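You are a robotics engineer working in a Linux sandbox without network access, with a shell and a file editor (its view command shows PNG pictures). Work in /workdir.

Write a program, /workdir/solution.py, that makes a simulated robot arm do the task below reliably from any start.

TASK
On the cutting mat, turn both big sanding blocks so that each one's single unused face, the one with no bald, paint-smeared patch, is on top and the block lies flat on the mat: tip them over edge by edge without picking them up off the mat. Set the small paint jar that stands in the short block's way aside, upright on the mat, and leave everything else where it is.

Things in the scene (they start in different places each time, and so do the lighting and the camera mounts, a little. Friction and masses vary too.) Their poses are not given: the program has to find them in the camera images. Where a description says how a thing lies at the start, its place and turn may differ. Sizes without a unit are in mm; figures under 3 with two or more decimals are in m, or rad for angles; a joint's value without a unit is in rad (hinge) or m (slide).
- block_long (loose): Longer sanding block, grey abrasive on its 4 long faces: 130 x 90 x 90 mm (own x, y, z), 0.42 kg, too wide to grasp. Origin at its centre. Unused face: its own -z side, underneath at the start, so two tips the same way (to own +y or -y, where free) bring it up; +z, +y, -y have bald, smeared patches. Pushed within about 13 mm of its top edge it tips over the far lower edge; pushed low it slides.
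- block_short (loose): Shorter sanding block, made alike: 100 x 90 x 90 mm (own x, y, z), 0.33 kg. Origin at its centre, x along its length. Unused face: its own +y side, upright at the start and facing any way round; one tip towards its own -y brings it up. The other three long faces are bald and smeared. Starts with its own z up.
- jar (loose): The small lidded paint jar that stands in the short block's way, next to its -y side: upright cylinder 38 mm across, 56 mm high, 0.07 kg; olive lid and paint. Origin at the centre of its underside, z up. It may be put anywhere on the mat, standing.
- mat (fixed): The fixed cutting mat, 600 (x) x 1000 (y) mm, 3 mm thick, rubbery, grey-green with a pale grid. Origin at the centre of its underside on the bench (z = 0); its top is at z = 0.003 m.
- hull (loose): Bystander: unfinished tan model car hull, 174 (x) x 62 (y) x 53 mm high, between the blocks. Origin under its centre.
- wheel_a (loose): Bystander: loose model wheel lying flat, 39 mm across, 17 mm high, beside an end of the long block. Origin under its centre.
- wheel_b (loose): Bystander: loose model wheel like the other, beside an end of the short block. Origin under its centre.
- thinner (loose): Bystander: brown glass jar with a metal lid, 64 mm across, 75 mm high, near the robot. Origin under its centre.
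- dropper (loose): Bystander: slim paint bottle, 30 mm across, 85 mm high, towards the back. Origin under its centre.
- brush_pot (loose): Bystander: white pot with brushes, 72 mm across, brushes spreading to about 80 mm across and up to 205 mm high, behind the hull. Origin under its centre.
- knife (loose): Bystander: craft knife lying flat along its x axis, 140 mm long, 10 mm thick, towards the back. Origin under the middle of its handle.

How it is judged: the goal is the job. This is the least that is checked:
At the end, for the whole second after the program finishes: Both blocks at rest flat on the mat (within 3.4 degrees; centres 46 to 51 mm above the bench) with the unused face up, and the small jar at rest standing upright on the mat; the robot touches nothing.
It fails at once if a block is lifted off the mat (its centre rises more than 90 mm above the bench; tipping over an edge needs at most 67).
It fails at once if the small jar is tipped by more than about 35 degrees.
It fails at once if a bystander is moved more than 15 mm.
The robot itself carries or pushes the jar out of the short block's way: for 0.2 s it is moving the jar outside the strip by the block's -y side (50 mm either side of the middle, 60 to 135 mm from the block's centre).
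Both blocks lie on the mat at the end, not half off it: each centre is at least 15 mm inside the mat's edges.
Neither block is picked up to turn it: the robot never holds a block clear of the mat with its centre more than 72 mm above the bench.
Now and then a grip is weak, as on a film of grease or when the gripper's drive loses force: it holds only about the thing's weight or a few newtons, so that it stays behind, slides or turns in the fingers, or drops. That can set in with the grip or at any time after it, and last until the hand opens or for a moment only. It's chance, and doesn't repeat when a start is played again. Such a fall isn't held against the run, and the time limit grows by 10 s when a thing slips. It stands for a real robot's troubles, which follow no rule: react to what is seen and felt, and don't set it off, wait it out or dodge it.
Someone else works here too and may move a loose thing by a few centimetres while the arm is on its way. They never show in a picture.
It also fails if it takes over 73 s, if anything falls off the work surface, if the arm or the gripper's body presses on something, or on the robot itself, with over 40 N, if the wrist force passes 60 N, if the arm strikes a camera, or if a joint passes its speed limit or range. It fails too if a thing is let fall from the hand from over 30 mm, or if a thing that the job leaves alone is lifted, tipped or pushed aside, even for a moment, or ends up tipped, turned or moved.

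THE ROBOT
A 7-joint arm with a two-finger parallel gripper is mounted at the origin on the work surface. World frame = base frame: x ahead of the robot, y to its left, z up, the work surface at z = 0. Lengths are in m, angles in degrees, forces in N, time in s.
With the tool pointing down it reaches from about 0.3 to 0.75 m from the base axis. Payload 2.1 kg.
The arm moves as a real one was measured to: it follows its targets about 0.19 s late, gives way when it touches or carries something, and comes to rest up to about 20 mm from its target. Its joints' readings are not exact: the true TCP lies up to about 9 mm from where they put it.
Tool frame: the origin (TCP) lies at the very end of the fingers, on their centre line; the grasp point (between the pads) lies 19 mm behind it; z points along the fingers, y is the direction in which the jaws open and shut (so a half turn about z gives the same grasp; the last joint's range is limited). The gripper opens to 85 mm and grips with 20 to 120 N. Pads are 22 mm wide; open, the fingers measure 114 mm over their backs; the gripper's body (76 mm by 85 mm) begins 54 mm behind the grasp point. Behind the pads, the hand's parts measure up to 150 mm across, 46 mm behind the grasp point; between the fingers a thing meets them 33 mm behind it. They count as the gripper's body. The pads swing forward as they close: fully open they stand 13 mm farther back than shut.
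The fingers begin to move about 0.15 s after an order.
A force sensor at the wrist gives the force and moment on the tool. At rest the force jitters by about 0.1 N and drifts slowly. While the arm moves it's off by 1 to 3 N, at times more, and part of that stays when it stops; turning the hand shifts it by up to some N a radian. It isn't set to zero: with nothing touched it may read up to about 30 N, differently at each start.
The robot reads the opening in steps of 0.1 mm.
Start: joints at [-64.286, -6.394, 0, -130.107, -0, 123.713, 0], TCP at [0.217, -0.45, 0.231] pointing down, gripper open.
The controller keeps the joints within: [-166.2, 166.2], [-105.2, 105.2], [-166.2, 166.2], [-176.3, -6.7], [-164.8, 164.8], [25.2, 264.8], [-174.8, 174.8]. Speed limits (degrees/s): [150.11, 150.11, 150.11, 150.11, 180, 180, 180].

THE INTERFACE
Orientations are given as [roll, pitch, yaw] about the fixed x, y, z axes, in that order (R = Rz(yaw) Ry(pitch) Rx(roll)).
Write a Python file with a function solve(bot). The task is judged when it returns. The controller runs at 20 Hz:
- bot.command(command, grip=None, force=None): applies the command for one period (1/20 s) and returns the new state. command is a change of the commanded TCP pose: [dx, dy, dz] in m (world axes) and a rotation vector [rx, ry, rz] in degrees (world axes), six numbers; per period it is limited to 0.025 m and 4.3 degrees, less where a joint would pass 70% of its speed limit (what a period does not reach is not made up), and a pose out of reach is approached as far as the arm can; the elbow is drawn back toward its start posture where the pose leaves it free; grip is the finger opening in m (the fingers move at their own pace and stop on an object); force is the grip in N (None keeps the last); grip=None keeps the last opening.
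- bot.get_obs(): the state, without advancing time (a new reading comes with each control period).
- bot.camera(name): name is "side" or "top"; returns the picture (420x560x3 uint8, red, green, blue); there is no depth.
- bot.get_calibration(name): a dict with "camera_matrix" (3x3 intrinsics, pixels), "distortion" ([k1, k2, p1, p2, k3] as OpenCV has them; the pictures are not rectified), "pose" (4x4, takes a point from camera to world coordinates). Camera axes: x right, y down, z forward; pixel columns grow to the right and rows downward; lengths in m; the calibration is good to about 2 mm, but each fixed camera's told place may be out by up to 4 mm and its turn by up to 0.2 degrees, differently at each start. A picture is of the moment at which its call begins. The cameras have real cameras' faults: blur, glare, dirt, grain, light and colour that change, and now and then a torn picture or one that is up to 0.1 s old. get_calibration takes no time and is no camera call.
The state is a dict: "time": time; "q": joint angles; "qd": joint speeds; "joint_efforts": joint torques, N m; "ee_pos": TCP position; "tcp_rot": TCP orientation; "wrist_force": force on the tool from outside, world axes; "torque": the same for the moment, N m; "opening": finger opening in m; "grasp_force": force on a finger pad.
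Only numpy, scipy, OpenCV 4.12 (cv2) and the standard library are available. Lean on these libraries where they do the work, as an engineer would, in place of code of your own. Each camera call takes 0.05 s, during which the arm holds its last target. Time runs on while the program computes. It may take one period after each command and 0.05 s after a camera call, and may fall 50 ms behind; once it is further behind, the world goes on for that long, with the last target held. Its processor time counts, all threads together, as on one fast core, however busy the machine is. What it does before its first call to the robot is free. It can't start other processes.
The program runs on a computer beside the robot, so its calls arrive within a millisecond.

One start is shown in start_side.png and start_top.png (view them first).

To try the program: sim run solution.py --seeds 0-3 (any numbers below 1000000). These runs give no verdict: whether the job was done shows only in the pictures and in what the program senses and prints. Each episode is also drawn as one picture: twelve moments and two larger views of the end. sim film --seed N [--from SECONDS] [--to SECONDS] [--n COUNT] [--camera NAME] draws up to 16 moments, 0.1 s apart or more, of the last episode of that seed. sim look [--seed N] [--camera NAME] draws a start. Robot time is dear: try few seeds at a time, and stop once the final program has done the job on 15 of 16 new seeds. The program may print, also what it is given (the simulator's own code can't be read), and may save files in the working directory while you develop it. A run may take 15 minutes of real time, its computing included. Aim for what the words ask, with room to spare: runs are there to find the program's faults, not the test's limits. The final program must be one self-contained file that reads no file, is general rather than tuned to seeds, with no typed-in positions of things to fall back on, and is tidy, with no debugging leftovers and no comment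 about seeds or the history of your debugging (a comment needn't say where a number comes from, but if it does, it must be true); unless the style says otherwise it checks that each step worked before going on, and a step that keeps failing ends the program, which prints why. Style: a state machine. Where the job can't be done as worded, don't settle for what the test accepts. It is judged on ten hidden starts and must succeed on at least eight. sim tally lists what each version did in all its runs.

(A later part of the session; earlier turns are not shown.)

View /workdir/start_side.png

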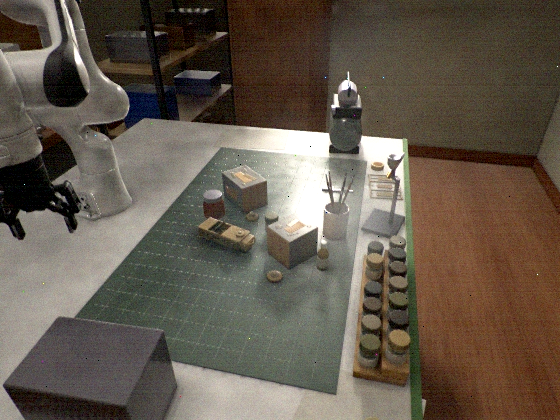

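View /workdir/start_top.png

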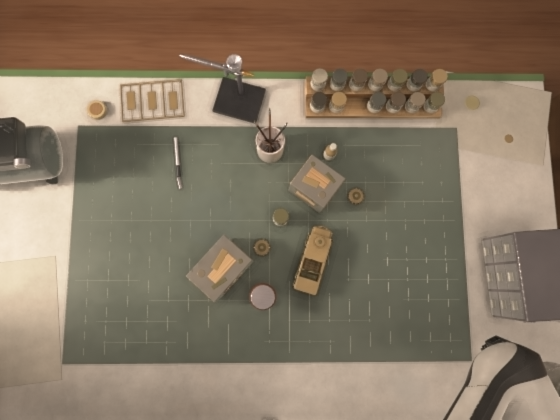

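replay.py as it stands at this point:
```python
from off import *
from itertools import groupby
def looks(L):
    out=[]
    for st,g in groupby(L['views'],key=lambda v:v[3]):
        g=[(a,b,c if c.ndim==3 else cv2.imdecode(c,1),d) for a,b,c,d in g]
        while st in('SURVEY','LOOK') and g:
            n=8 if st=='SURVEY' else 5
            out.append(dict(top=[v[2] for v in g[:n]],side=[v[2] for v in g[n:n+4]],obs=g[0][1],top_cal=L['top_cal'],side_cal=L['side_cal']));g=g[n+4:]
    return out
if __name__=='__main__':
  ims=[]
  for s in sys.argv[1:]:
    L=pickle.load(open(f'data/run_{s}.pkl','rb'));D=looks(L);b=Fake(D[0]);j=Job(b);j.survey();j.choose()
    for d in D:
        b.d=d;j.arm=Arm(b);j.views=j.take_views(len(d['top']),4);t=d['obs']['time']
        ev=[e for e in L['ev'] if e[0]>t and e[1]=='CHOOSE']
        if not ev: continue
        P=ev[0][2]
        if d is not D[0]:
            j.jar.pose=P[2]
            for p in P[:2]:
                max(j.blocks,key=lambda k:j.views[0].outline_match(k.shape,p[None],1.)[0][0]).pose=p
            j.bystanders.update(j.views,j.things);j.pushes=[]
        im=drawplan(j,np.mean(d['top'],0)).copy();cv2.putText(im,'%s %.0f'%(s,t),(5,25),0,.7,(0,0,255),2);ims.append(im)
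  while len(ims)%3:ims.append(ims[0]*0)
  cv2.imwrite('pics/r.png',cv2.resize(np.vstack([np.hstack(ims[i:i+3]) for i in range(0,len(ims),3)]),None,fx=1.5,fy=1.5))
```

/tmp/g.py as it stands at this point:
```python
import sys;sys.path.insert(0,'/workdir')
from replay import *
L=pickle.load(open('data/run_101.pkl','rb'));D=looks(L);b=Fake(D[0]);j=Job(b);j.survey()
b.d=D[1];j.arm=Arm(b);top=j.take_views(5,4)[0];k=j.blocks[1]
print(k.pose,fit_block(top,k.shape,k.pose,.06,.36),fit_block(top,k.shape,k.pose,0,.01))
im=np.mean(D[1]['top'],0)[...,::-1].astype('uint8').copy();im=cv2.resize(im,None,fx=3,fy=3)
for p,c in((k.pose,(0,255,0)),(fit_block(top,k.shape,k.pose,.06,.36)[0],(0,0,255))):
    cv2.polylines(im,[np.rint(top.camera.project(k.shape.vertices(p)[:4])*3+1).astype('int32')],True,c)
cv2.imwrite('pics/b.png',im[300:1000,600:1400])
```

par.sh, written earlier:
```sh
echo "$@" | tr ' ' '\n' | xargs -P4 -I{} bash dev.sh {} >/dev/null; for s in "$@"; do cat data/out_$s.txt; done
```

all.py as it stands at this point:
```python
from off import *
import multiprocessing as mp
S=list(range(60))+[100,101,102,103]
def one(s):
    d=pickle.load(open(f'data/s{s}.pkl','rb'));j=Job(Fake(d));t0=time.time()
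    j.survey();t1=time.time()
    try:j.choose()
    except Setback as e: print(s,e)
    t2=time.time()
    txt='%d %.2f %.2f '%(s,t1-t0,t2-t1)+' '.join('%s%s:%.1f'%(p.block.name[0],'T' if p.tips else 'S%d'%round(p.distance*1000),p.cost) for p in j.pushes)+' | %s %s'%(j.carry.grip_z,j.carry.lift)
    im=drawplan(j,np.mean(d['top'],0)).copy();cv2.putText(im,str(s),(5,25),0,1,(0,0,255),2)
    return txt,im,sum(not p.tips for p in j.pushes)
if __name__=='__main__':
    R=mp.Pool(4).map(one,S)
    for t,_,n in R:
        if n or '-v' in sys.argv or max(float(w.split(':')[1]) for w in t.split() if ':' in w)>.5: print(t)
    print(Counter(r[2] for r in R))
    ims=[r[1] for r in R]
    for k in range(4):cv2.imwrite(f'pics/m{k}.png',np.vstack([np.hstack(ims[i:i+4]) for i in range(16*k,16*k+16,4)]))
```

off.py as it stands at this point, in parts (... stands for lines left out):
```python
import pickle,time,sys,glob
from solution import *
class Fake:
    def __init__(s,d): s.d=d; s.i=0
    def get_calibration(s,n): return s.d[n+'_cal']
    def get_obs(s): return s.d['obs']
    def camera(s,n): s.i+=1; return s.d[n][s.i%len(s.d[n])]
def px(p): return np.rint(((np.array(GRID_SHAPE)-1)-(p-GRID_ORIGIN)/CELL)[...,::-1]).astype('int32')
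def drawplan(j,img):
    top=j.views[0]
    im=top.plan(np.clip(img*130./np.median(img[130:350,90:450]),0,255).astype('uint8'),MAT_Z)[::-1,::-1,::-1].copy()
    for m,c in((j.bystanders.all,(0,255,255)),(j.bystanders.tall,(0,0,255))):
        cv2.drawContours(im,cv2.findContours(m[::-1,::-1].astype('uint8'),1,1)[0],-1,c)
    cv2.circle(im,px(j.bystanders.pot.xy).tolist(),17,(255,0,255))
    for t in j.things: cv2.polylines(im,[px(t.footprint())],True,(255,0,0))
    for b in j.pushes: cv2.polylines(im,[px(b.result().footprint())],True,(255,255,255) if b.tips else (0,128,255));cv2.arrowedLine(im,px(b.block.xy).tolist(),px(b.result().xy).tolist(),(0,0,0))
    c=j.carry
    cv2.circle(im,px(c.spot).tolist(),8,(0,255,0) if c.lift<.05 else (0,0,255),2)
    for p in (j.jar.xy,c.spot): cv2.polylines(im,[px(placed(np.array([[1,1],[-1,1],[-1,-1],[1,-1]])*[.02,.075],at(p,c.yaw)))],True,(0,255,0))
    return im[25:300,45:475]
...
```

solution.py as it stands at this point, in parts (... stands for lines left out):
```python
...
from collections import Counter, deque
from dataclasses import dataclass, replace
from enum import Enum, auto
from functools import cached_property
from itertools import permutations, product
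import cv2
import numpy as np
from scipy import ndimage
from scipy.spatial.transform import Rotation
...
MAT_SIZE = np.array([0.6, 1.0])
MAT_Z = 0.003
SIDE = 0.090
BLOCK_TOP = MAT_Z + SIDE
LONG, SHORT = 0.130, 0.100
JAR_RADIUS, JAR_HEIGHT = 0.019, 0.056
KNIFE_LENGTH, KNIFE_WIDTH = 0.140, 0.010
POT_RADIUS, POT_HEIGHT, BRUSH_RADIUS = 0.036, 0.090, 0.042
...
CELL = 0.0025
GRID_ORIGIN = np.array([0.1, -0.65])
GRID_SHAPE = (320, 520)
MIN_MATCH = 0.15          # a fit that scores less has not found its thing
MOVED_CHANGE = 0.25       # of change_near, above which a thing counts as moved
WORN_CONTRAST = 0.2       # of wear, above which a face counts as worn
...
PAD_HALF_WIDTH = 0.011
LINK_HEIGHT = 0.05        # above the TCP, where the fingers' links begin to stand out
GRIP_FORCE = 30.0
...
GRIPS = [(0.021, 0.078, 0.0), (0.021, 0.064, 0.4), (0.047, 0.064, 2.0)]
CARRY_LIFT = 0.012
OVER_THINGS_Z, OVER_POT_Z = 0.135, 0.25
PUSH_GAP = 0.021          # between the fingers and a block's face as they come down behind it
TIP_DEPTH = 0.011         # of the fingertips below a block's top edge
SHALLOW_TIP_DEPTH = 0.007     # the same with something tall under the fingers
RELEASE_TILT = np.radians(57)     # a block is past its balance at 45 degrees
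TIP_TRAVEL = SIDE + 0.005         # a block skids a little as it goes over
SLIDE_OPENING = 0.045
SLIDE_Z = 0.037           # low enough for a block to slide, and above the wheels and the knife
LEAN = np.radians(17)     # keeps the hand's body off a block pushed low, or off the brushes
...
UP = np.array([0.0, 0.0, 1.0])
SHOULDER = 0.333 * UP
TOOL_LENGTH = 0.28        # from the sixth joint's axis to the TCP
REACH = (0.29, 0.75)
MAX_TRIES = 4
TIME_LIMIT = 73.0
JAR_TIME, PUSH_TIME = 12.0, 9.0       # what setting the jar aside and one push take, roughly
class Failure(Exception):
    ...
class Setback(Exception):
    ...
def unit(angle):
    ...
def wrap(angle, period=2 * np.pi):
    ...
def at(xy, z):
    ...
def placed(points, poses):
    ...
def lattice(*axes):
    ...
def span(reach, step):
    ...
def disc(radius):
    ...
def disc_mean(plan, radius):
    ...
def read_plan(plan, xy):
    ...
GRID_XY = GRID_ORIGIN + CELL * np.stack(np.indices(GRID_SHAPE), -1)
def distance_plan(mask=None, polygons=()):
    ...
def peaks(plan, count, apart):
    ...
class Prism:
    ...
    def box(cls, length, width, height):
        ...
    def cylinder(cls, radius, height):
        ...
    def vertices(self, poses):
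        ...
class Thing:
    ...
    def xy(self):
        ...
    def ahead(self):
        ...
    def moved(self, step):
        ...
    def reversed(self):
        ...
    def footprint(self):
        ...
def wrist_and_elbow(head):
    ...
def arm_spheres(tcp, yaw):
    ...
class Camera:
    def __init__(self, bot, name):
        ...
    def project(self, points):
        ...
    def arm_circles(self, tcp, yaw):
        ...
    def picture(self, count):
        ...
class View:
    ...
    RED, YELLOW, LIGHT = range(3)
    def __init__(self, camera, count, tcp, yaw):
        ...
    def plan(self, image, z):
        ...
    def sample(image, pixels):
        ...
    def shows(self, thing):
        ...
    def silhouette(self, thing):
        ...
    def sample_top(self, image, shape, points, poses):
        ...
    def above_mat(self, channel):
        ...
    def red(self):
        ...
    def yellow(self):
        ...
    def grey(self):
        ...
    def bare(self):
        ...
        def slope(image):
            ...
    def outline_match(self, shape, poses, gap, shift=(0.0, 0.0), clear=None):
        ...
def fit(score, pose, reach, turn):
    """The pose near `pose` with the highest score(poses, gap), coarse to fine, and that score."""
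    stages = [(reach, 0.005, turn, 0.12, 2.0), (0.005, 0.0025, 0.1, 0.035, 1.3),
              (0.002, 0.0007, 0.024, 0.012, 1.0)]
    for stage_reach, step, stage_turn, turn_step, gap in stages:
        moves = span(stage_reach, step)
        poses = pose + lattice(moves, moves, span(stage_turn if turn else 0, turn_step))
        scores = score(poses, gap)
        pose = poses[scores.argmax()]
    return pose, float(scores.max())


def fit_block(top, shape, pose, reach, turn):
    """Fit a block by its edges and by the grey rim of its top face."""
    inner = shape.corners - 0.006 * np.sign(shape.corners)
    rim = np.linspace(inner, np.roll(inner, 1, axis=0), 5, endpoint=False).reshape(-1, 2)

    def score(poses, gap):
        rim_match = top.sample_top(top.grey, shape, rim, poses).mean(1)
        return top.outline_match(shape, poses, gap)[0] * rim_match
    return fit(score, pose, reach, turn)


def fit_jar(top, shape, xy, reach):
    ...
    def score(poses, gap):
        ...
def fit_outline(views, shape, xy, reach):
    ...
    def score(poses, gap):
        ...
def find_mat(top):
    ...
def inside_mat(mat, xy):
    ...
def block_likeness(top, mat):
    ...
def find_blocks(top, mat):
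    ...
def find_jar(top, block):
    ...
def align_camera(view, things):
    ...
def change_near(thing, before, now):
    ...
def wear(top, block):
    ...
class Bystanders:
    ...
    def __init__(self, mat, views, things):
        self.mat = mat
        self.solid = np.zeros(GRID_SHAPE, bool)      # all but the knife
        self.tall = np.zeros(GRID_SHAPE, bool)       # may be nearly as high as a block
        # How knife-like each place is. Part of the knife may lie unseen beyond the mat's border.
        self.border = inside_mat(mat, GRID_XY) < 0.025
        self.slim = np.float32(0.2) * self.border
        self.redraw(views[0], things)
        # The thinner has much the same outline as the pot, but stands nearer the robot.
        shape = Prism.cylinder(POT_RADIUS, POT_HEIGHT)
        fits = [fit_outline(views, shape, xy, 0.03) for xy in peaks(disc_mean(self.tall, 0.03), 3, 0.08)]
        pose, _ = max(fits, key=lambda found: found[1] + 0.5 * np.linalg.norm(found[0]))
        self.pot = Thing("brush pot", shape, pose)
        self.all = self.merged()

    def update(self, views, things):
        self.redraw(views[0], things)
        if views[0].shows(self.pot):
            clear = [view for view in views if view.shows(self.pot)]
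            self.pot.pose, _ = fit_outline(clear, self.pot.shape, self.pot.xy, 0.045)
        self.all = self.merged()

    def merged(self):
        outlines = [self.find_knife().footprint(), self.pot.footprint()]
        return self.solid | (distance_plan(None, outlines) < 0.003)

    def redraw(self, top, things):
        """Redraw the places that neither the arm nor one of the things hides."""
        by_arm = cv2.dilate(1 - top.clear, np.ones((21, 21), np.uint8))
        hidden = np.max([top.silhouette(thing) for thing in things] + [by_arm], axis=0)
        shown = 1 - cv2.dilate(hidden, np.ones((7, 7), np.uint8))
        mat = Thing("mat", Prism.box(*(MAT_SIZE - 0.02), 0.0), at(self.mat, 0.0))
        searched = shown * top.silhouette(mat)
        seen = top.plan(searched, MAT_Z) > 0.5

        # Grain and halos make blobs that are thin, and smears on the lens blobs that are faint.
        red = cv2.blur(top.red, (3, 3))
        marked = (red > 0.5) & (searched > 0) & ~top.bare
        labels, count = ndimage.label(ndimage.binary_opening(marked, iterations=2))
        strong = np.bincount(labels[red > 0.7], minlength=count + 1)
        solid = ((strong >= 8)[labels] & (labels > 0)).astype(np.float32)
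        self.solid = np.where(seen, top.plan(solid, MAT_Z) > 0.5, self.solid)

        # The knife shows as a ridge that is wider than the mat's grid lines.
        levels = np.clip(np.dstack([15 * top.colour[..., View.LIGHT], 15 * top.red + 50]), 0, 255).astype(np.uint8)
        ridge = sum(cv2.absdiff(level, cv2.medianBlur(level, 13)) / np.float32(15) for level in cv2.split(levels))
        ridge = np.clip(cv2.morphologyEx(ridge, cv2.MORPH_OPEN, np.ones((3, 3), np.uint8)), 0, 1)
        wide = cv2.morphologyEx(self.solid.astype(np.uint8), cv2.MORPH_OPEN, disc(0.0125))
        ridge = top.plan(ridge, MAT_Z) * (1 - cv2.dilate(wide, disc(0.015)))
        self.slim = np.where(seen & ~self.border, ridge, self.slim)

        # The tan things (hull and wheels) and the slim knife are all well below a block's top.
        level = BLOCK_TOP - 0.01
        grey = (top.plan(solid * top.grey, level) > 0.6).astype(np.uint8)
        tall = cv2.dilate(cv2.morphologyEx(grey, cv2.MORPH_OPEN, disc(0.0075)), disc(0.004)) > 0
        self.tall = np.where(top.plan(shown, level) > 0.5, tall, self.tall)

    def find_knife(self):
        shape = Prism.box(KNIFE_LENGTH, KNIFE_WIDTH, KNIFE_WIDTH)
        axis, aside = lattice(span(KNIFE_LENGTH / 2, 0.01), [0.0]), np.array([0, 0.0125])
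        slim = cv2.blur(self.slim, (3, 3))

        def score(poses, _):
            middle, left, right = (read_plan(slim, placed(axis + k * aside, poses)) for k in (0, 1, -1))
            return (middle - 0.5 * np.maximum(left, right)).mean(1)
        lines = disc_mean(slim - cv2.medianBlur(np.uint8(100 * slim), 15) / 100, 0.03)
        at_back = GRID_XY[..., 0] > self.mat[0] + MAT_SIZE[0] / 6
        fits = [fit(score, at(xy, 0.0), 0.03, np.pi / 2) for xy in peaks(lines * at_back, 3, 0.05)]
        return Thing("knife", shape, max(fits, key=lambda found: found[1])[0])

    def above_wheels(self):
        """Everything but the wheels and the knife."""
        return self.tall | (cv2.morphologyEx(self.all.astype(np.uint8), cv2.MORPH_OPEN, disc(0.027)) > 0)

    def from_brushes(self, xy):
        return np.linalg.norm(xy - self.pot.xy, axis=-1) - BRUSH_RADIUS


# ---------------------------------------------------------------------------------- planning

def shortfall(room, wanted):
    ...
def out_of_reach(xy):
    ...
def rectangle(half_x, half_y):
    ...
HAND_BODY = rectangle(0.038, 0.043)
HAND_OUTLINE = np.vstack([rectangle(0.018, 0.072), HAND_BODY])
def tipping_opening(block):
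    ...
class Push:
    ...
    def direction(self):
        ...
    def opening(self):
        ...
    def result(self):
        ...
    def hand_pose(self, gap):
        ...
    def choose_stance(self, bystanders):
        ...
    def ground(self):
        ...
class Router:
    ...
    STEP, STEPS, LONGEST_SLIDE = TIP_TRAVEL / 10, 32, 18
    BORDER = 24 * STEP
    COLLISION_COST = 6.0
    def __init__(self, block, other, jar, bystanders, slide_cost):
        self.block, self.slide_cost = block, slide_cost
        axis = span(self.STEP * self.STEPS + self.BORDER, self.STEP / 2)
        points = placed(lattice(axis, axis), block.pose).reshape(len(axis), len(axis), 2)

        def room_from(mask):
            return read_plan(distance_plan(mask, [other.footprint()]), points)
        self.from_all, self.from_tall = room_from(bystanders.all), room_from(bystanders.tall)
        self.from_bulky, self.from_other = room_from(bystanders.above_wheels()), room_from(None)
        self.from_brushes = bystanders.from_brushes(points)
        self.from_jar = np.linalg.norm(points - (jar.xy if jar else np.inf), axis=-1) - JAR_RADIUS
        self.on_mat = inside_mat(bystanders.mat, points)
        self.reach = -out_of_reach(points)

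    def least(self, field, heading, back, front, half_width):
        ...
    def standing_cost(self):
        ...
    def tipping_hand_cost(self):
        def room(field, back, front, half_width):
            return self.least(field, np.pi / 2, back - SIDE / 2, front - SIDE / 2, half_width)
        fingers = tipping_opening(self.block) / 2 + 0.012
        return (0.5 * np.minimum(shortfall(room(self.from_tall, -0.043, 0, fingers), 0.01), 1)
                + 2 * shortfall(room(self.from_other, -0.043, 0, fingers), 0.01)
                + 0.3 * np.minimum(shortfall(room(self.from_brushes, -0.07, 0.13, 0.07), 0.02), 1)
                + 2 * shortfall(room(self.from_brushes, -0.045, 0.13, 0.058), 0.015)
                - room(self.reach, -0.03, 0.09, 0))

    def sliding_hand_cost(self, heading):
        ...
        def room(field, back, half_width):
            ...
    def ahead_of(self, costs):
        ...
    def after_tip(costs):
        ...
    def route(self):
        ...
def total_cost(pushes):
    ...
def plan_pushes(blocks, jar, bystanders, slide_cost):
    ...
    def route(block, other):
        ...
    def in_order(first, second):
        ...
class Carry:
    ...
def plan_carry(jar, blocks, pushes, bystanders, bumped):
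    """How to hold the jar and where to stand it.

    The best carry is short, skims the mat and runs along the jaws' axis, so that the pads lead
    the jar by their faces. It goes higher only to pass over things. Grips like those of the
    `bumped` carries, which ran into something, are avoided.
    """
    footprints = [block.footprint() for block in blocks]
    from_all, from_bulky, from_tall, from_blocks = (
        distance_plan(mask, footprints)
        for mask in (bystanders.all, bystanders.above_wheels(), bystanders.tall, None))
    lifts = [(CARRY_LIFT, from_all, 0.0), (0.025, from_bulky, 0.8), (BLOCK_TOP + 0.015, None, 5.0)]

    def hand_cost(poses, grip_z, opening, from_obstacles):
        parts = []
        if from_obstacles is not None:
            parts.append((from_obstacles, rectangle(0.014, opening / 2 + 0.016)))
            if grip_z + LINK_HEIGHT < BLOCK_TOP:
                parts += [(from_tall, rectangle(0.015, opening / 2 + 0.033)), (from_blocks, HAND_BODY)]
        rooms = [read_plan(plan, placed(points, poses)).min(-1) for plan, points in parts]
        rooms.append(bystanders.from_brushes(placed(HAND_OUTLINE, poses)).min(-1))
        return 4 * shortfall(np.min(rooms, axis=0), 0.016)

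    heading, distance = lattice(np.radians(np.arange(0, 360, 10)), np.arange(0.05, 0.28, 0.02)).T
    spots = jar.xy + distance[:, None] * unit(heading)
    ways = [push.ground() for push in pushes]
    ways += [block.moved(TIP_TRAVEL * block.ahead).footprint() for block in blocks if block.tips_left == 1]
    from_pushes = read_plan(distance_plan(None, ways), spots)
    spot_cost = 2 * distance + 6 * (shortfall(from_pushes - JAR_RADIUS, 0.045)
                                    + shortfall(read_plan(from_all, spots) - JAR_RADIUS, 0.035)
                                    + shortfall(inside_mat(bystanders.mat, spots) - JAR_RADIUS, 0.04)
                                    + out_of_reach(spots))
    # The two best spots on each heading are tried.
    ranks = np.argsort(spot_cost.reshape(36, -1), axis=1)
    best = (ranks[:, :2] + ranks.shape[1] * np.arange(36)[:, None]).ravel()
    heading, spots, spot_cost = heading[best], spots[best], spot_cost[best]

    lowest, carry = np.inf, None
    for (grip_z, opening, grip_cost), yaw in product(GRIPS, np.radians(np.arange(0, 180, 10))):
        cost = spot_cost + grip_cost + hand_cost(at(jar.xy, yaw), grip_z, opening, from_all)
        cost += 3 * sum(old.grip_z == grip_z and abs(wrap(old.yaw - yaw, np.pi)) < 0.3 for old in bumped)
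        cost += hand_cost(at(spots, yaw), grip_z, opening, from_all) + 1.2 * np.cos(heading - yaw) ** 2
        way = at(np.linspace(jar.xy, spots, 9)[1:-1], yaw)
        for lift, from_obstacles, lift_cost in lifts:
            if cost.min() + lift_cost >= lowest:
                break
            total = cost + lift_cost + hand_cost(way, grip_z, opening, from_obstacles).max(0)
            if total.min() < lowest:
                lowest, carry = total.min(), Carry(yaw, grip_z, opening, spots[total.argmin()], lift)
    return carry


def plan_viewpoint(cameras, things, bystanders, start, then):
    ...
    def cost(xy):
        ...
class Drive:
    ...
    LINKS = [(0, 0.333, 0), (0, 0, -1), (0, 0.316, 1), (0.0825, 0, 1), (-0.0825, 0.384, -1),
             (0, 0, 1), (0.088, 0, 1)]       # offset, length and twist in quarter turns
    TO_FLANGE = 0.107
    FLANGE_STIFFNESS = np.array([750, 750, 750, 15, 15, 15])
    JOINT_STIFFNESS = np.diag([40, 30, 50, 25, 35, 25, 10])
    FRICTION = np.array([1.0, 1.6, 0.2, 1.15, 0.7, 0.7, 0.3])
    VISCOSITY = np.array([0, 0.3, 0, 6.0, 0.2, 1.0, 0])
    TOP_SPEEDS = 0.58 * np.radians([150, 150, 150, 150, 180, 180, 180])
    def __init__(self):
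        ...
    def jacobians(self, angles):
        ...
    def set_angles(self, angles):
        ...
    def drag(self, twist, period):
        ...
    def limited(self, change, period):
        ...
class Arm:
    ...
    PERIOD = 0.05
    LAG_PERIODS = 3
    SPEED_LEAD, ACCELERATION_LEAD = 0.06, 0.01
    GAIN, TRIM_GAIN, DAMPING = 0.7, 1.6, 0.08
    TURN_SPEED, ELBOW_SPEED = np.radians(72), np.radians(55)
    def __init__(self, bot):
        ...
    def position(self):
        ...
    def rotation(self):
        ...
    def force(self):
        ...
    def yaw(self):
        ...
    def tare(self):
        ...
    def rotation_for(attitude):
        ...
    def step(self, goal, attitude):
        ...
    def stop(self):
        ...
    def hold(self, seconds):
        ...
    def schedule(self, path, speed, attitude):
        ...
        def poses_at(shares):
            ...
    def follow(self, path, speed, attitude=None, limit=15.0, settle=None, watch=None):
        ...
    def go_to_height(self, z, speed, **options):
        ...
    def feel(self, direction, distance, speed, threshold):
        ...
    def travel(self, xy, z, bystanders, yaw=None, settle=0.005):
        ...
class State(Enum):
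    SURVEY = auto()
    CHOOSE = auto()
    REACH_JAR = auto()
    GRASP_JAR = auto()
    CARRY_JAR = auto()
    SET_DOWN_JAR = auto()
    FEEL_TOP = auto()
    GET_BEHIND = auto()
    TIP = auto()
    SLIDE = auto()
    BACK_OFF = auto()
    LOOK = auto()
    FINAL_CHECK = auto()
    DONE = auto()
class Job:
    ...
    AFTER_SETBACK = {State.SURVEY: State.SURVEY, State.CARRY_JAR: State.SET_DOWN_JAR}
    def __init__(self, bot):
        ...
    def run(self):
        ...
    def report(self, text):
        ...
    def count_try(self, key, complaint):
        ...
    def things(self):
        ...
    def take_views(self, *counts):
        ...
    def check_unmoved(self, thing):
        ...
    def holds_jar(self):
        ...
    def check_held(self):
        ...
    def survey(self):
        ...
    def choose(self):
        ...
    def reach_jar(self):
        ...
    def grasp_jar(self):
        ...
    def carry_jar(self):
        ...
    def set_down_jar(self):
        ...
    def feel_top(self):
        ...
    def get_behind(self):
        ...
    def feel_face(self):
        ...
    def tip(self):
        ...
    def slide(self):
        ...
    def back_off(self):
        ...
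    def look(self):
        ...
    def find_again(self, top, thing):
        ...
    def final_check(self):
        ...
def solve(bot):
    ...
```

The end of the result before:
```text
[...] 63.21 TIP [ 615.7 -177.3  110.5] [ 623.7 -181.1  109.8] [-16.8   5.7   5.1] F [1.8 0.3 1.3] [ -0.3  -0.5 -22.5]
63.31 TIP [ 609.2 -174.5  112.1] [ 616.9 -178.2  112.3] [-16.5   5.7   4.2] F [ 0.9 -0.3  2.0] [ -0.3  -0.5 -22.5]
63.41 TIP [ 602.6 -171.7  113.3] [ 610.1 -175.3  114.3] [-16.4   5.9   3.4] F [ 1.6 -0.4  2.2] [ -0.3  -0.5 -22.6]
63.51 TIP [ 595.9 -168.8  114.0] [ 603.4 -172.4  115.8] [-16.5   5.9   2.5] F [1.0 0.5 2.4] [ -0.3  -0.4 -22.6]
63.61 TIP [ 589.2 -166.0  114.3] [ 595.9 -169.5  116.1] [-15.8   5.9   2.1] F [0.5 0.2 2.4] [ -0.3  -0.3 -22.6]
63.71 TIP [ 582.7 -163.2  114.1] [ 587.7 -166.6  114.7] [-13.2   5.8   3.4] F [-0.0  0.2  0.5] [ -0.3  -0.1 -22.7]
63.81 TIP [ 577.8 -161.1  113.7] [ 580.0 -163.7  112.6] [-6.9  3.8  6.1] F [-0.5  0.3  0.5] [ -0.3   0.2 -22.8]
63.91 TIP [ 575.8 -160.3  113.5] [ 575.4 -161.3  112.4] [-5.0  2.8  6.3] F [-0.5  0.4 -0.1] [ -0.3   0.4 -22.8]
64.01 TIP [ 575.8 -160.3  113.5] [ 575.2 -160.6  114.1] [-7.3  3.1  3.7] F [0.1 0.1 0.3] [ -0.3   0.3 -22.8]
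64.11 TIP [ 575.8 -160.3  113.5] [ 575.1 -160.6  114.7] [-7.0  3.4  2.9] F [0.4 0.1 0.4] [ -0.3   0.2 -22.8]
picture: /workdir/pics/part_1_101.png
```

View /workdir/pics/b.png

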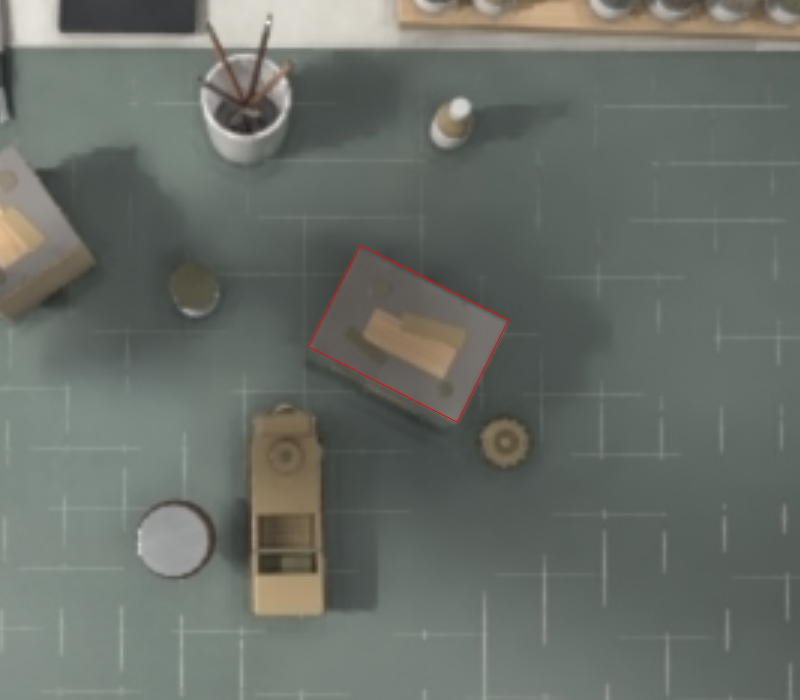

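```bash
cd /workdir && cat > /tmp/g.py <<'E'
import sys;sys.path.insert(0,'/workdir')
from replay import *
L=pickle.load(open('data/run_101.pkl','rb'));D=looks(L);b=Fake(D[0]);j=Job(b);j.survey();k=j.blocks[1];ims=[]
true=np.array([.54,-.1282,1.104])
for i in (0,2):
    b.d=D[i];j.arm=Arm(b);top=j.take_views(5,4)[0]
    print(fit_block(top,k.shape,true,.06,.36),fit_block(top,k.shape,true,0,.01),top.outline_match(k.shape,true[None],1.))
    im=np.mean(D[i]['top'],0)[...,::-1].astype('uint8').copy();im=cv2.resize(im,None,fx=6,fy=6,interpolation=2)
    for p,c in((true,(0,255,0)),(fit_block(top,k.shape,true,.06,.36)[0],(0,0,255))):
        v=np.rint(top.camera.project(k.shape.vertices(p))*6+2.5).astype('int32');cv2.polylines(im,[v[:4],v[4:]],True,c)
    ims.append(im[1000:1550,1700:2350])
cv2.imwrite('pics/b.png',np.hstack(ims))
import glob
for f in sorted(glob.glob('data/run_*.pkl')):
    try:S=pickle.load(open(f,'rb'))['steps']
    except: continue
    o=[]
    for st,g in groupby(S,key=lambda o:o['st']):
        g=list(g)
        if st in('GET_BEHIND','REACH_JAR'):
            z=np.array([x['goal'][2] for x in g]);i=np.where(z>z[-1]+(.02))[0][-1];i=max(k for k in range(1,i) if abs(z[k]-z[k-1])<1e-5) if st else i
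            F=np.array([x['wrist_force'] for x in g]);o.append('%s%.1f'%(st[0],np.linalg.norm(F[i:]-F[i-3:i+1].mean(0),axis=1).max()))
    print(f,o)
E
python3 /tmp/g.py
```

View /workdir/pics/b.png

```text
(array([ 0.5357, -0.1257,  1.162 ]), 0.39914149045944214) (array([ 0.5357, -0.1257,  1.162 ]), 0.39914149045944214) (array([0.42165333], dtype=float32), array([1.0000001], dtype=float32))
(array([ 0.54  , -0.1282,  1.092 ]), 0.4251239001750946) (array([ 0.54  , -0.1282,  1.092 ]), 0.4251239001750946) (array([0.42489606], dtype=float32), array([1.0000001], dtype=float32))
Traceback (most recent call last):
  File "/tmp/g.py", line 21, in <module>
    z=np.array([x['goal'][2] for x in g]);i=np.where(z>z[-1]+(.02))[0][-1];i=max(k for k in range(1,i) if abs(z[k]-z[k-1])<1e-5) if st else i
                                                                             ~~~^^^^^^^^^^^^^^^^^^^^^^^^^^^^^^^^^^^^^^^^^^^^^^^^
ValueError: max() iterable argument is empty
```

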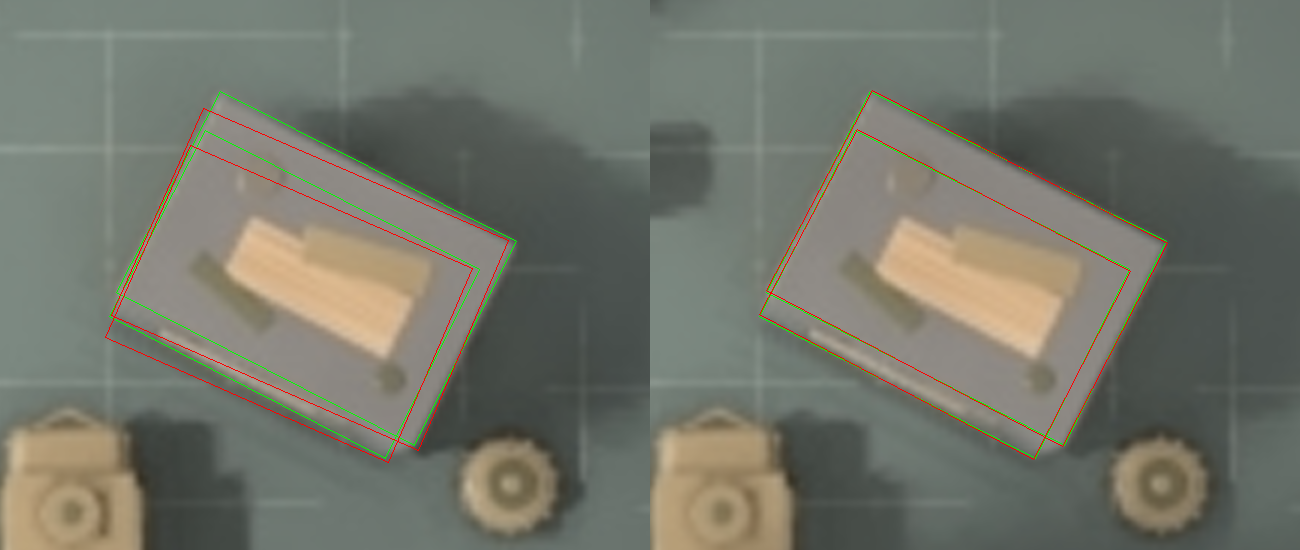

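```bash
cd /workdir && cp solution.py v3.py && python3 - <<'E'
exec(open('ed.py').read())
between('''    for stage_reach, step, stage_turn''','''def fit_block''','''    best = pose[None]
    for stage_reach, step, stage_turn, turn_step, gap in stages:
        moves = span(stage_reach, step)
        poses = np.vstack(best[:, None] + lattice(moves, moves, span(stage_turn if turn else 0, turn_step)))
        scores = score(poses, gap)
        best = poses[np.argsort(-scores)[:3]]
    return best[0], float(scores.max())


''')
between('''    """Fit a block by its edges''','''    return fit(score, pose, reach, turn)''','''    """Fit a block by its edges, the grey rim of its top face and the mat around it."""
    def ring(margin):
        corners = shape.corners + margin * np.sign(shape.corners)
        return np.linspace(corners, np.roll(corners, 1, axis=0), 5, endpoint=False).reshape(-1, 2)

    def score(poses, gap):
        rim = top.sample_top(top.grey, shape, ring(-0.006), poses).mean(1)
        # The block itself hides a point beside it at one of the two levels at most.
        around = np.minimum(*(top.sample_top(top.grey, level, ring(0.005), poses)
                              for level in (shape, replace(shape, height=0.0))))
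        return top.outline_match(shape, poses, gap)[0] * rim * (1 - 0.5 * around.mean(1))
''')
rep('''        self.tall = np.zeros(GRID_SHAPE, bool)       # may be nearly as high as a block
''','''        self.pale_tops = np.zeros(GRID_SHAPE, bool)  # of the thinner and the pot
        self.at_back = GRID_XY[..., 0] > mat[0] + MAT_SIZE[0] / 6
''')
rep("peaks(disc_mean(self.tall, 0.03), 3, 0.08)]","peaks(disc_mean(self.pale_tops, 0.03), 3, 0.08)]")
rep('''        fits = [fit_outline(views, shape, xy, 0.03) for xy in peaks(disc_mean(self.pale_tops, 0.03), 3, 0.08)]
''','''        places = peaks(disc_mean(self.pale_tops, 0.03), 3, 0.08)
        fits = [fit_outline(views, shape, xy, 0.03) for xy in places]
''')
s=s.replace("        self.all = self.merged()\n","        self.sort_by_height()\n")
between('''    def merged(self):''','''    def redraw''','''    def sort_by_height(self):
        """Derive the plan views that planning uses, from everything down to the tallest things."""
        def wider_than(radius):
            return cv2.morphologyEx(self.all.astype(np.uint8), cv2.MORPH_OPEN, disc(radius))
        outlines = [self.find_knife().footprint(), self.pot.footprint()]
        self.all = self.solid | (distance_plan(None, outlines) < 0.003)
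        # Any small thing at the back may be the dropper, whose cap is nearly level with a block's top.
        self.dropper = (wider_than(0.01) > cv2.dilate(wider_than(0.025), disc(0.011))) & self.at_back
        self.tall = self.pale_tops | self.dropper
        self.bulky = self.tall | (wider_than(0.027) > 0)      # all but the wheels and the knife

''')
rep("self.tall = np.where(top.plan(shown, level) > 0.5, tall, self.tall)","self.pale_tops = np.where(top.plan(shown, level) > 0.5, tall, self.pale_tops)")
rep('''        at_back = GRID_XY[..., 0] > self.mat[0] + MAT_SIZE[0] / 6
''','')
rep("lines * at_back","lines * self.at_back")
between('''    def above_wheels(self)''','''    def from_brushes''','')
s=s.replace("bystanders.above_wheels()","bystanders.bulky")
rep('''        self.from_bulky, self.from_other = room_from(bystanders.bulky), room_from(None)
''','''        self.from_bulky, self.from_dropper = room_from(bystanders.bulky), room_from(bystanders.dropper)
''')
rep("+ 2 * shortfall(room(self.from_other, -0.043, 0, fingers), 0.01)","+ 3 * shortfall(room(self.from_dropper, -0.043, 0, fingers), 0.012)")
save()
E
cat > cmp.py <<'E'
import off,v3,solution,pickle,numpy as np,multiprocessing as mp,time
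def one(s):
    d=pickle.load(open(f'data/s{s}.pkl','rb'));P=[]
    for m in (v3,solution):
        j=m.Job(off.Fake(d));t=time.process_time();j.survey();t=time.process_time()-t;P.append(np.array([k.pose for k in j.things+[j.bystanders.pot]]))
    e=P[1]-P[0];return s,np.round(np.hypot(e[:,0],e[:,1])*1000,1),np.round(np.degrees(solution.wrap(e[:2,2],np.pi)),1),round(t,2),round(solution.fit_block(j.views[0],j.blocks[0].shape,j.blocks[0].pose,0,.01)[1],2)
R=mp.Pool(4).map(one,list(range(60))+[100,101,102,103])
for r in R:
    if r[1].max()>1.5 or abs(r[2]).max()>1:print(r)
print(np.mean([r[3] for r in R]),min(r[4] for r in R))
E
python3 cmp.py; sed -i 's/(j.bystanders.tall,(0,0,255))/(j.bystanders.tall,(0,0,255)),(j.bystanders.dropper,(255,255,0))/' off.py; python3 all.py
```

View /workdir/pics/m3.png

```text
(1, array([0.7, 1. , 2.6, 0.7]), array([-0.2,  0.2]), 1.01, 0.42)
(3, array([1. , 0.6, 0.3, 0. ]), array([ 0.7, -1.4]), 1.2, 0.35)
(6, array([1. , 0.7, 0.1, 1.6]), array([-0.2,  0. ]), 1.66, 0.43)
(18, array([0. , 0.7, 0.1, 0.4]), array([ 0.1, -1.4]), 1.03, 0.45)
(19, array([0. , 0. , 0.7, 2. ]), array([0.2, 0. ]), 1.04, 0.44)
(24, array([0.8, 0. , 0.3, 3.8]), array([0., 0.]), 1.06, 0.5)
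(32, array([0.7, 0.8, 0.3, 4.3]), array([-1.1, -0.7]), 1.02, 0.42)
(34, array([0.4, 0.7, 0.3, 5.3]), array([ 0. , -0.7]), 1.04, 0.35)
(36, array([0.7, 0.7, 0. , 2.1]), array([0., 0.]), 1.03, 0.39)
(40, array([0.7, 2.2, 0.8, 2.5]), array([-0.2,  0.2]), 1.82, 0.38)
(42, array([0.7, 0.4, 0.3, 5. ]), array([ 0. , -1.4]), 1.68, 0.44)
(47, array([0.7, 0.8, 0. , 2.3]), array([0., 0.]), 1.01, 0.4)
(48, array([0. , 0. , 0.4, 2.3]), array([0.2, 0. ]), 1.02, 0.38)
(51, array([0.7, 0. , 2.6, 0. ]), array([-0.2,  0. ]), 1.6, 0.41)
(53, array([0.4, 0.7, 0.8, 0. ]), array([ 0. , -1.1]), 1.03, 0.47)
(59, array([0.7, 2.8, 0. , 3.2]), array([ 0. , -0.5]), 1.48, 0.45)
(101, array([0.8, 4.6, 0.3, 3.8]), array([ 0. , -4.5]), 1.04, 0.43)
(103, array([0.4, 0.7, 0.5, 2.2]), array([ 0.1, -0.9]), 1.04, 0.37)
1.221875 0.29
5 1.10 0.40 sS28:1.1 sT:0.0 lT:0.0 lT:0.0 | 0.021 0.012
9 1.86 0.67 sT:0.6 lT:0.1 lT:0.0 | 0.021 0.012
10 1.00 0.41 sT:0.0 lS76:2.2 lT:0.6 lS95:2.2 lT:0.6 | 0.021 0.012
16 1.81 0.64 sT:1.0 lT:0.0 lT:0.0 | 0.021 0.012
18 1.01 0.38 sT:0.4 lS66:1.2 lT:0.2 lT:0.0 | 0.021 0.012
19 0.99 0.43 sS19:2.7 sT:1.2 lT:0.0 lT:0.2 | 0.021 0.012
20 0.99 0.40 sT:0.5 lS57:1.1 lT:0.7 lS95:1.2 lT:0.7 | 0.021 0.012
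21 1.02 0.40 sT:0.0 lT:0.0 lS66:1.2 lT:0.0 | 0.021 0.012
24 1.01 0.39 sT:0.0 lS28:1.1 lT:0.0 lT:0.0 | 0.021 0.012
25 1.00 0.40 sT:0.7 lT:0.0 lT:0.0 | 0.021 0.012
30 0.99 0.43 sT:0.9 lT:0.0 lT:0.0 | 0.021 0.012
32 1.02 0.41 sT:0.0 lT:0.0 lS142:1.3 lT:0.0 | 0.021 0.012
38 1.04 0.41 sT:0.0 lT:0.0 lS38:1.1 lT:0.0 | 0.021 0.012
40 1.00 0.56 sT:0.0 lS38:2.9 lT:0.5 lT:0.2 | 0.021 0.025
43 1.78 0.67 sT:0.0 lT:0.0 lS57:1.1 lT:0.0 | 0.021 0.012
44 1.03 0.42 sT:0.0 lT:0.0 lT:1.0 | 0.021 0.012
49 1.37 0.41 sT:0.0 lS57:1.1 lT:0.0 lT:0.0 | 0.021 0.012
51 1.05 0.65 sS28:1.1 sS19:1.1 sT:0.0 lT:0.0 lT:0.0 | 0.047 0.012
57 1.06 0.44 sT:0.0 lS38:1.1 lT:0.0 lT:0.0 | 0.021 0.012
58 1.08 0.44 sS28:1.1 sT:0.0 lT:0.0 lT:0.0 | 0.021 0.012
101 1.05 0.46 sT:0.0 lS19:1.1 lS19:1.9 lT:0.0 lS48:5.2 lT:0.0 | 0.021 0.012
102 1.01 0.38 sT:0.0 lS66:1.1 lT:0.0 lT:0.0 | 0.021 0.012
103 1.19 0.37 sT:0.0 lT:0.0 lS28:1.2 lT:0.0 | 0.021 0.012
Counter({0: 46, 1: 14, 2: 3, 3: 1})
```

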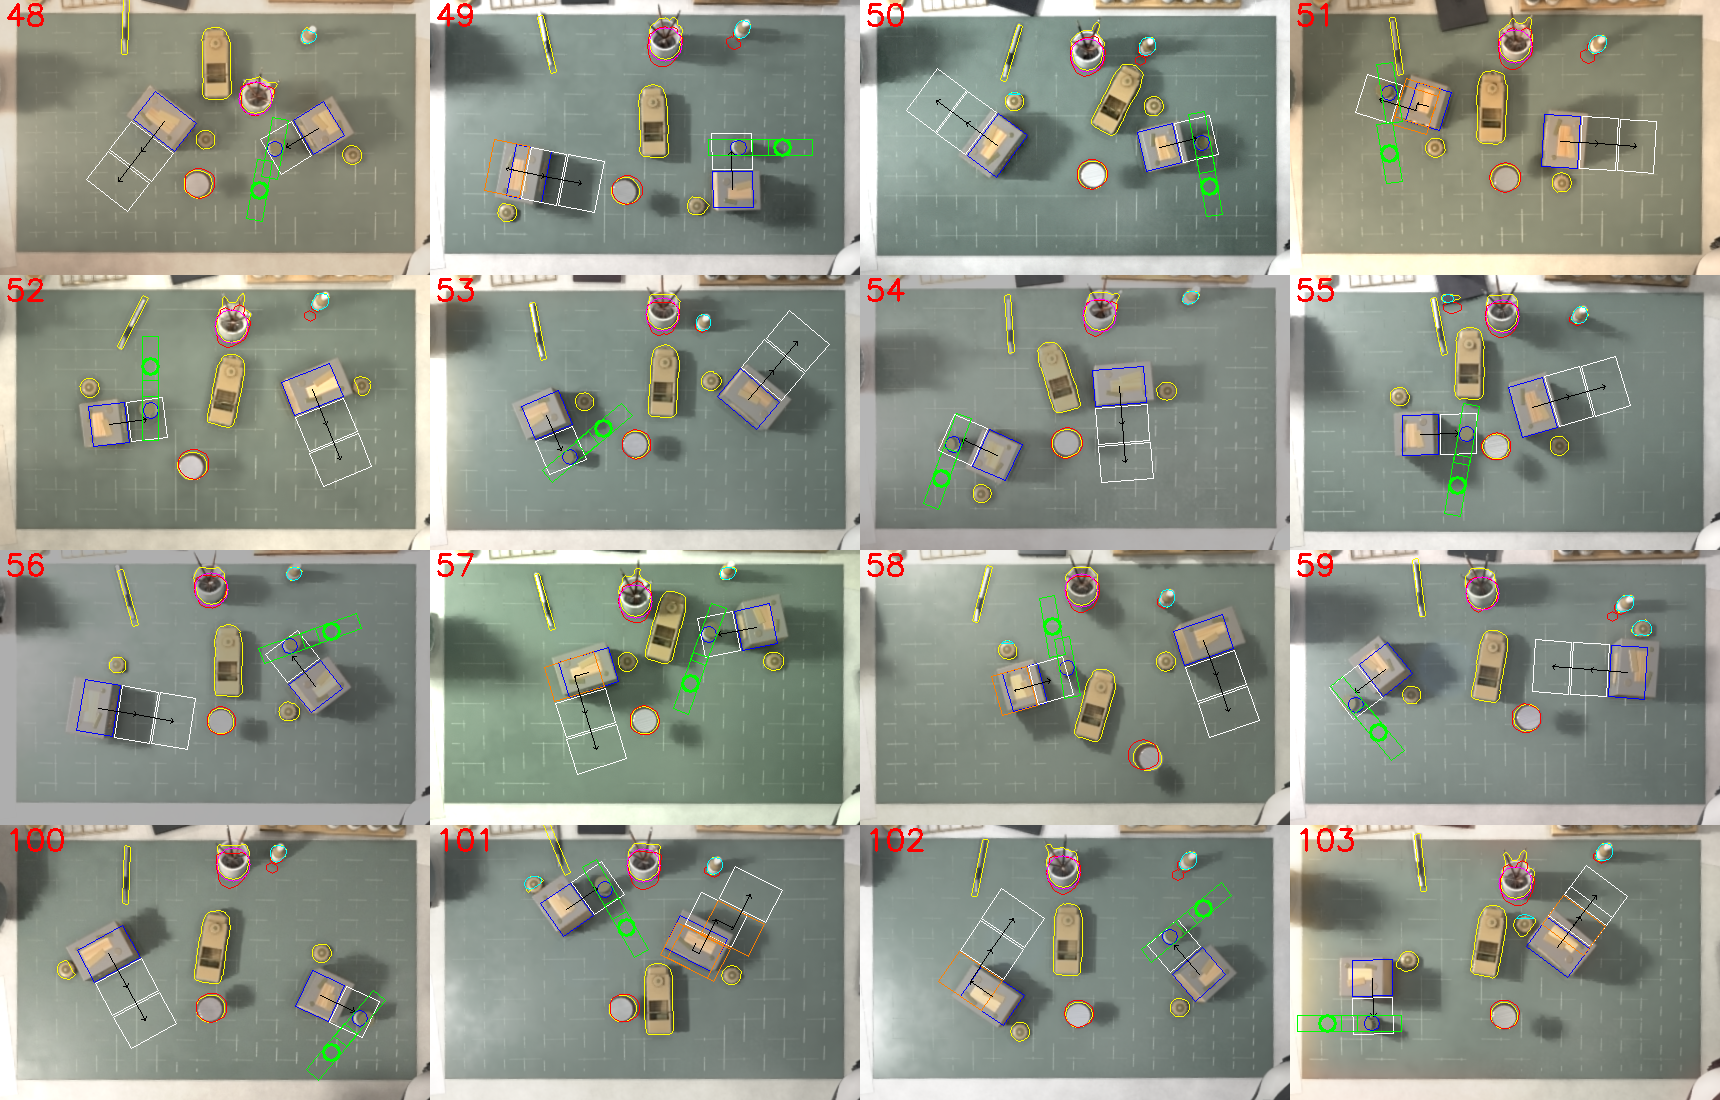

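```bash
cd /workdir && python3 - <<'E'
exec(open('ed.py').read())
between('''    def sort_by_height''','''    def redraw''','''    def sort_by_height(self):
        """Derive the plan views that planning uses: all, bulky, tall and dropper."""
        def wider_than(plan, width):
            return cv2.morphologyEx(plan.astype(np.uint8), cv2.MORPH_OPEN, disc(width / 2))
        knife, pot = (distance_plan(None, [thing.footprint()]) < 0.003 for thing in (self.find_knife(), self.pot))
        self.all = self.solid | knife | pot
        # Any small thing at the back may be the dropper, whose cap is nearly level with a block's top.
        small = wider_than(self.all, 0.02) > cv2.dilate(wider_than(self.all, 0.05), disc(0.011))
        self.dropper = small & self.at_back
        self.tall = self.dropper | pot | (wider_than(self.pale_tops, 0.035) > 0)
        self.bulky = self.tall | (wider_than(self.all, 0.054) > 0)      # all but the wheels and the knife

''')
save()
E
python3 all.py; bash par.sh 51 204 205 206
```

```text
5 1.04 0.41 sS28:1.1 sT:0.0 lT:0.0 lT:0.0 | 0.021 0.012
9 1.70 0.44 sT:0.6 lT:0.1 lT:0.0 | 0.021 0.012
10 1.03 0.42 sT:0.0 lS76:2.2 lT:0.6 lS95:2.2 lT:0.6 | 0.021 0.012
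16 1.02 0.39 sT:1.0 lT:0.0 lT:0.0 | 0.021 0.012
18 1.35 0.68 sT:0.4 lS66:1.2 lT:0.2 lT:0.0 | 0.021 0.012
19 1.79 0.78 sS19:2.7 sT:1.2 lT:0.0 lT:0.2 | 0.021 0.012
20 1.51 0.64 sT:0.5 lS57:1.1 lT:0.7 lS95:1.2 lT:0.7 | 0.021 0.012
21 1.26 0.42 sT:0.0 lT:0.0 lS66:1.2 lT:0.0 | 0.021 0.012
24 1.01 0.40 sT:0.0 lT:0.0 lS28:1.1 lT:0.0 | 0.021 0.012
25 1.06 0.41 sT:0.6 lT:0.0 lT:0.0 | 0.021 0.012
30 1.89 0.82 sT:0.9 lT:0.0 lT:0.0 | 0.021 0.012
32 1.00 0.41 sT:0.0 lT:0.0 lS142:1.3 lT:0.0 | 0.021 0.012
38 1.39 0.49 sT:0.0 lT:0.0 lS38:1.1 lT:0.0 | 0.021 0.012
40 1.86 0.83 sT:0.0 lT:0.5 lS76:3.0 lT:0.0 | 0.021 0.025
43 1.04 0.38 sT:0.0 lT:0.0 lS57:1.1 lT:0.0 | 0.021 0.012
44 1.91 0.71 sT:0.0 lT:0.0 lT:1.0 | 0.021 0.012
49 1.02 0.37 sT:0.0 lS57:1.1 lT:0.0 lT:0.0 | 0.021 0.012
51 1.04 0.44 sS28:1.1 sS19:1.1 sT:0.0 lT:0.0 lT:0.0 | 0.047 0.012
57 1.04 0.44 sT:0.0 lS38:1.1 lT:0.0 lT:0.0 | 0.021 0.012
58 1.06 0.48 sS28:1.1 sT:0.0 lT:0.0 lT:0.0 | 0.021 0.012
101 1.02 0.46 sT:0.0 lS19:2.8 lT:0.0 lS48:5.2 lT:0.0 | 0.021 0.012
102 1.04 0.39 sT:0.0 lS66:1.1 lT:0.0 lT:0.0 | 0.021 0.012
103 1.04 0.61 sT:0.0 lT:0.0 lS28:1.2 lT:0.0 | 0.021 0.012
Counter({0: 46, 1: 14, 2: 4})
seed 51: ran (62.42 s, 2.42 s of it while the program computed)
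  peaks (forces smoothed over 0.04 s; joint_speed as a share of its limit): {'wrist_N': 9.61, 'joint_speed': 0.59}
  printed:
             plan_pushes sS57:1.4 sT:0.8 lT:0.0 lT:0.0
             change_near jar 0.07
             feel down z=45.2 open 36.4
             plan_pushes sS28:1.1 sS19:1.1 sT:0.0 lT:0.0 lT:0.0
             change_near short block 0.10
             feel ahead err=-8.0 open 45.0
     21.8 s  the short block slid 28 mm
             moved short block ahead 28 side -2 turn -1.4 [ 0.579  0.216 -0.331]
             plan_pushes sS19:1.1 sT:0.0 lT:0.0 lT:0.0
             change_near short block 0.07
             feel ahead err=-6.7 open 45.0
     31.7 s  the short block slid 18 mm
             moved short block ahead 2 side -18 turn -0.7 [ 0.563  0.224 -0.343]
             plan_pushes sT:0.1 lT:0.0 lT:0.0
             feel down z=91.8 open 48.0
             change_near short block 0.12
             feel ahead err=-10.3 open 48.0
     41.9 s  the short block went over
             moved short block ahead 91 side 0 turn 0.0 [ 0.594  0.309 -0.343]
             plan_pushes lT:0.0 lT:0.0
             feel down z=85.6 open 72.0
             change_near long block 0.03
             feel ahead err=9.9 open 72.0
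     52.5 s  the long block went over
             moved long block ahead 92 side 0 turn -0.7 [ 0.474 -0.236  3.051]
             plan_pushes lT:0.0
             change_near long block 0.08
             feel ahead err=11.3 open 72.0
     60.8 s  the long block went over
             moved long block ahead 93 side -1 turn -0.7 [ 0.465 -0.328  3.039]
             plan_pushes 
             wear long block 0.01
             wear short block 0.01
     61.1 s  both unused faces are up and the jar stands aside
    survey@0.0 reach_j@1.4 grasp_j@6.9 carry_j@7.9 set_dow@9.9 back_of@10.6 look@11.8 get_beh@13.3 slide@17.6 back_of@19.2 look@20.3 get_beh@22.1 slide@27.6 back_of@29.0 look@30.1 feel_to@32.0 get_beh@35.2 tip@37.2 back_of@39.7 look@40.0 feel_to@42.1 get_beh@45.3 tip@47.2 back_of@50.6 look@51.0 get_beh@52.6 tip@55.5 back_of@58.9 look@59.2 final_c@61.1
seed 51 drawn, picture: /workdir/pics/film_89_51.png
1 run
seed 204: ran (42.34 s, 1.99 s of it while the program computed)
  peaks (forces smoothed over 0.04 s; joint_speed as a share of its limit): {'wrist_N': 12.31, 'joint_speed': 0.56}
  printed:
             plan_pushes sT:0.0 lT:0.0 lT:0.2
             change_near jar 0.19
             feel down z=20.1 open 37.4
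             moved jar ahead 3 side 3 turn 0.0 [ 0.63  -0.293  0.   ]
             plan_pushes sT:0.0 lT:0.0 lT:0.2
             feel down z=91.3 open 48.0
             change_near short block 0.13
             feel ahead err=4.9 open 48.0
     22.4 s  the short block went over
             moved short block ahead 95 side 1 turn 0.7 [ 0.518 -0.218  3.122]
             plan_pushes lT:0.0 lT:0.3
             feel down z=85.4 open 72.0
             change_near long block 0.12
             feel ahead err=-1.1 open 72.0
     32.7 s  the long block went over
             moved long block ahead 94 side -2 turn -0.7 [0.333 0.321 0.465]
             plan_pushes lT:0.3
             change_near long block 0.10
             feel ahead err=-1.9 open 72.0
     40.8 s  the long block went over
             moved long block ahead 91 side -1 turn -0.7 [0.293 0.402 0.453]
             plan_pushes 
             wear long block 0.02
             wear short block 0.02
     41.0 s  both unused faces are up and the jar stands aside
    survey@0.0 reach_j@1.5 grasp_j@5.3 carry_j@6.5 set_dow@8.4 back_of@9.0 look@10.3 feel_to@12.3 get_beh@15.2 tip@17.2 back_of@20.3 look@20.6 feel_to@22.5 get_beh@25.9 tip@27.8 back_of@30.8 look@31.1 get_beh@32.8 tip@35.7 back_of@38.6 look@38.9 final_c@41.0
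seed 204 drawn, picture: /workdir/pics/film_90_204.png
1 run
seed 205: ran (43.25 s, 1.8 s of it while the program computed)
  peaks (forces smoothed over 0.04 s; joint_speed as a share of its limit): {'wrist_N': 9.45, 'joint_speed': 0.55}
  printed:
             plan_pushes sT:0.2 lT:0.0 lT:0.1
             change_near jar 0.11
             feel down z=46.1 open 36.7
             moved jar ahead 4 side -1 turn 0.0 [ 0.611 -0.159  0.   ]
             plan_pushes sT:0.2 lT:0.0 lT:0.1
             feel down z=91.4 open 48.0
             change_near short block 0.03
             feel ahead err=-4.8 open 48.0
     22.4 s  the short block went over
             moved short block ahead 94 side -6 turn -1.3 [ 0.5   -0.092 -1.068]
             plan_pushes lT:0.0 lT:0.1
             feel down z=85.5 open 72.0
             change_near long block 0.03
             feel ahead err=8.7 open 72.0
     33.3 s  the long block went over
             moved long block ahead 93 side -1 turn -1.3 [0.482 0.228 3.421]
             plan_pushes lT:0.0
             change_near long block 0.04
             feel ahead err=9.1 open 72.0
     41.8 s  the long block went over
             moved long block ahead 96 side -1 turn -1.3 [0.508 0.135 3.398]
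             plan_pushes 
             wear long block 0.03
             wear short block 0.01
     42.0 s  both unused faces are up and the jar stands aside
    survey@0.0 reach_j@1.4 grasp_j@6.0 carry_j@7.0 set_dow@9.2 back_of@9.8 look@10.9 feel_to@12.9 get_beh@15.8 tip@17.7 back_of@20.5 look@20.8 feel_to@22.6 get_beh@26.0 tip@27.9 back_of@31.2 look@31.6 get_beh@33.4 tip@36.5 back_of@39.9 look@40.2 final_c@42.0
seed 205 drawn, picture: /workdir/pics/film_92_205.png
1 run
seed 206: ran (52.98 s, 2.28 s of it while the program computed)
  peaks (forces smoothed over 0.04 s; joint_speed as a share of its limit): {'wrist_N': 7.69, 'joint_speed': 0.58}
  printed:
             plan_pushes sT:0.0 lT:0.0 lS28:1.1 lT:0.0
             change_near jar 0.14
             feel down z=20.2 open 37.4
             moved jar ahead 3 side 6 turn 0.0 [ 0.625 -0.381  0.   ]
             plan_pushes sT:0.0 lT:0.0 lS28:1.1 lT:0.0
             feel down z=91.3 open 48.0
             change_near short block 0.07
             feel ahead err=8.8 open 48.0
     22.9 s  the short block went over
             moved short block ahead 90 side 1 turn 0.0 [ 0.489 -0.386  3.192]
             plan_pushes lT:0.0 lS28:1.1 lT:0.0
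             feel down z=85.8 open 72.0
             change_near long block 0.06
             feel ahead err=-3.8 open 72.0
     33.9 s  the long block went over
             moved long block ahead 88 side -1 turn 0.0 [0.512 0.175 1.572]
             plan_pushes lS28:1.1 lT:0.0
             change_near long block 0.11
             feel ahead err=-3.9 open 45.0
     43.0 s  the long block slid 28 mm
             moved long block ahead -0 side 28 turn -0.7 [0.513 0.203 1.56 ]
             plan_pushes lT:0.0
             change_near long block 0.15
             feel ahead err=-3.0 open 72.0
     51.5 s  the long block went over
             moved long block ahead 91 side 0 turn 0.0 [0.422 0.204 1.56 ]
             plan_pushes 
             wear long block 0.02
             wear short block 0.01
     51.7 s  both unused faces are up and the jar stands aside
    survey@0.0 reach_j@1.7 grasp_j@5.4 carry_j@6.6 set_dow@8.5 back_of@9.1 look@10.4 feel_to@12.6 get_beh@15.4 tip@17.3 back_of@20.6 look@20.9 feel_to@23.1 get_beh@26.5 tip@29.2 back_of@32.0 look@32.3 get_beh@34.1 slide@38.3 back_of@40.3 look@41.3 get_beh@43.1 tip@47.0 back_of@49.9 look@50.2 final_c@51.7
seed 206 drawn, picture: /workdir/pics/film_91_206.png
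1 run
```

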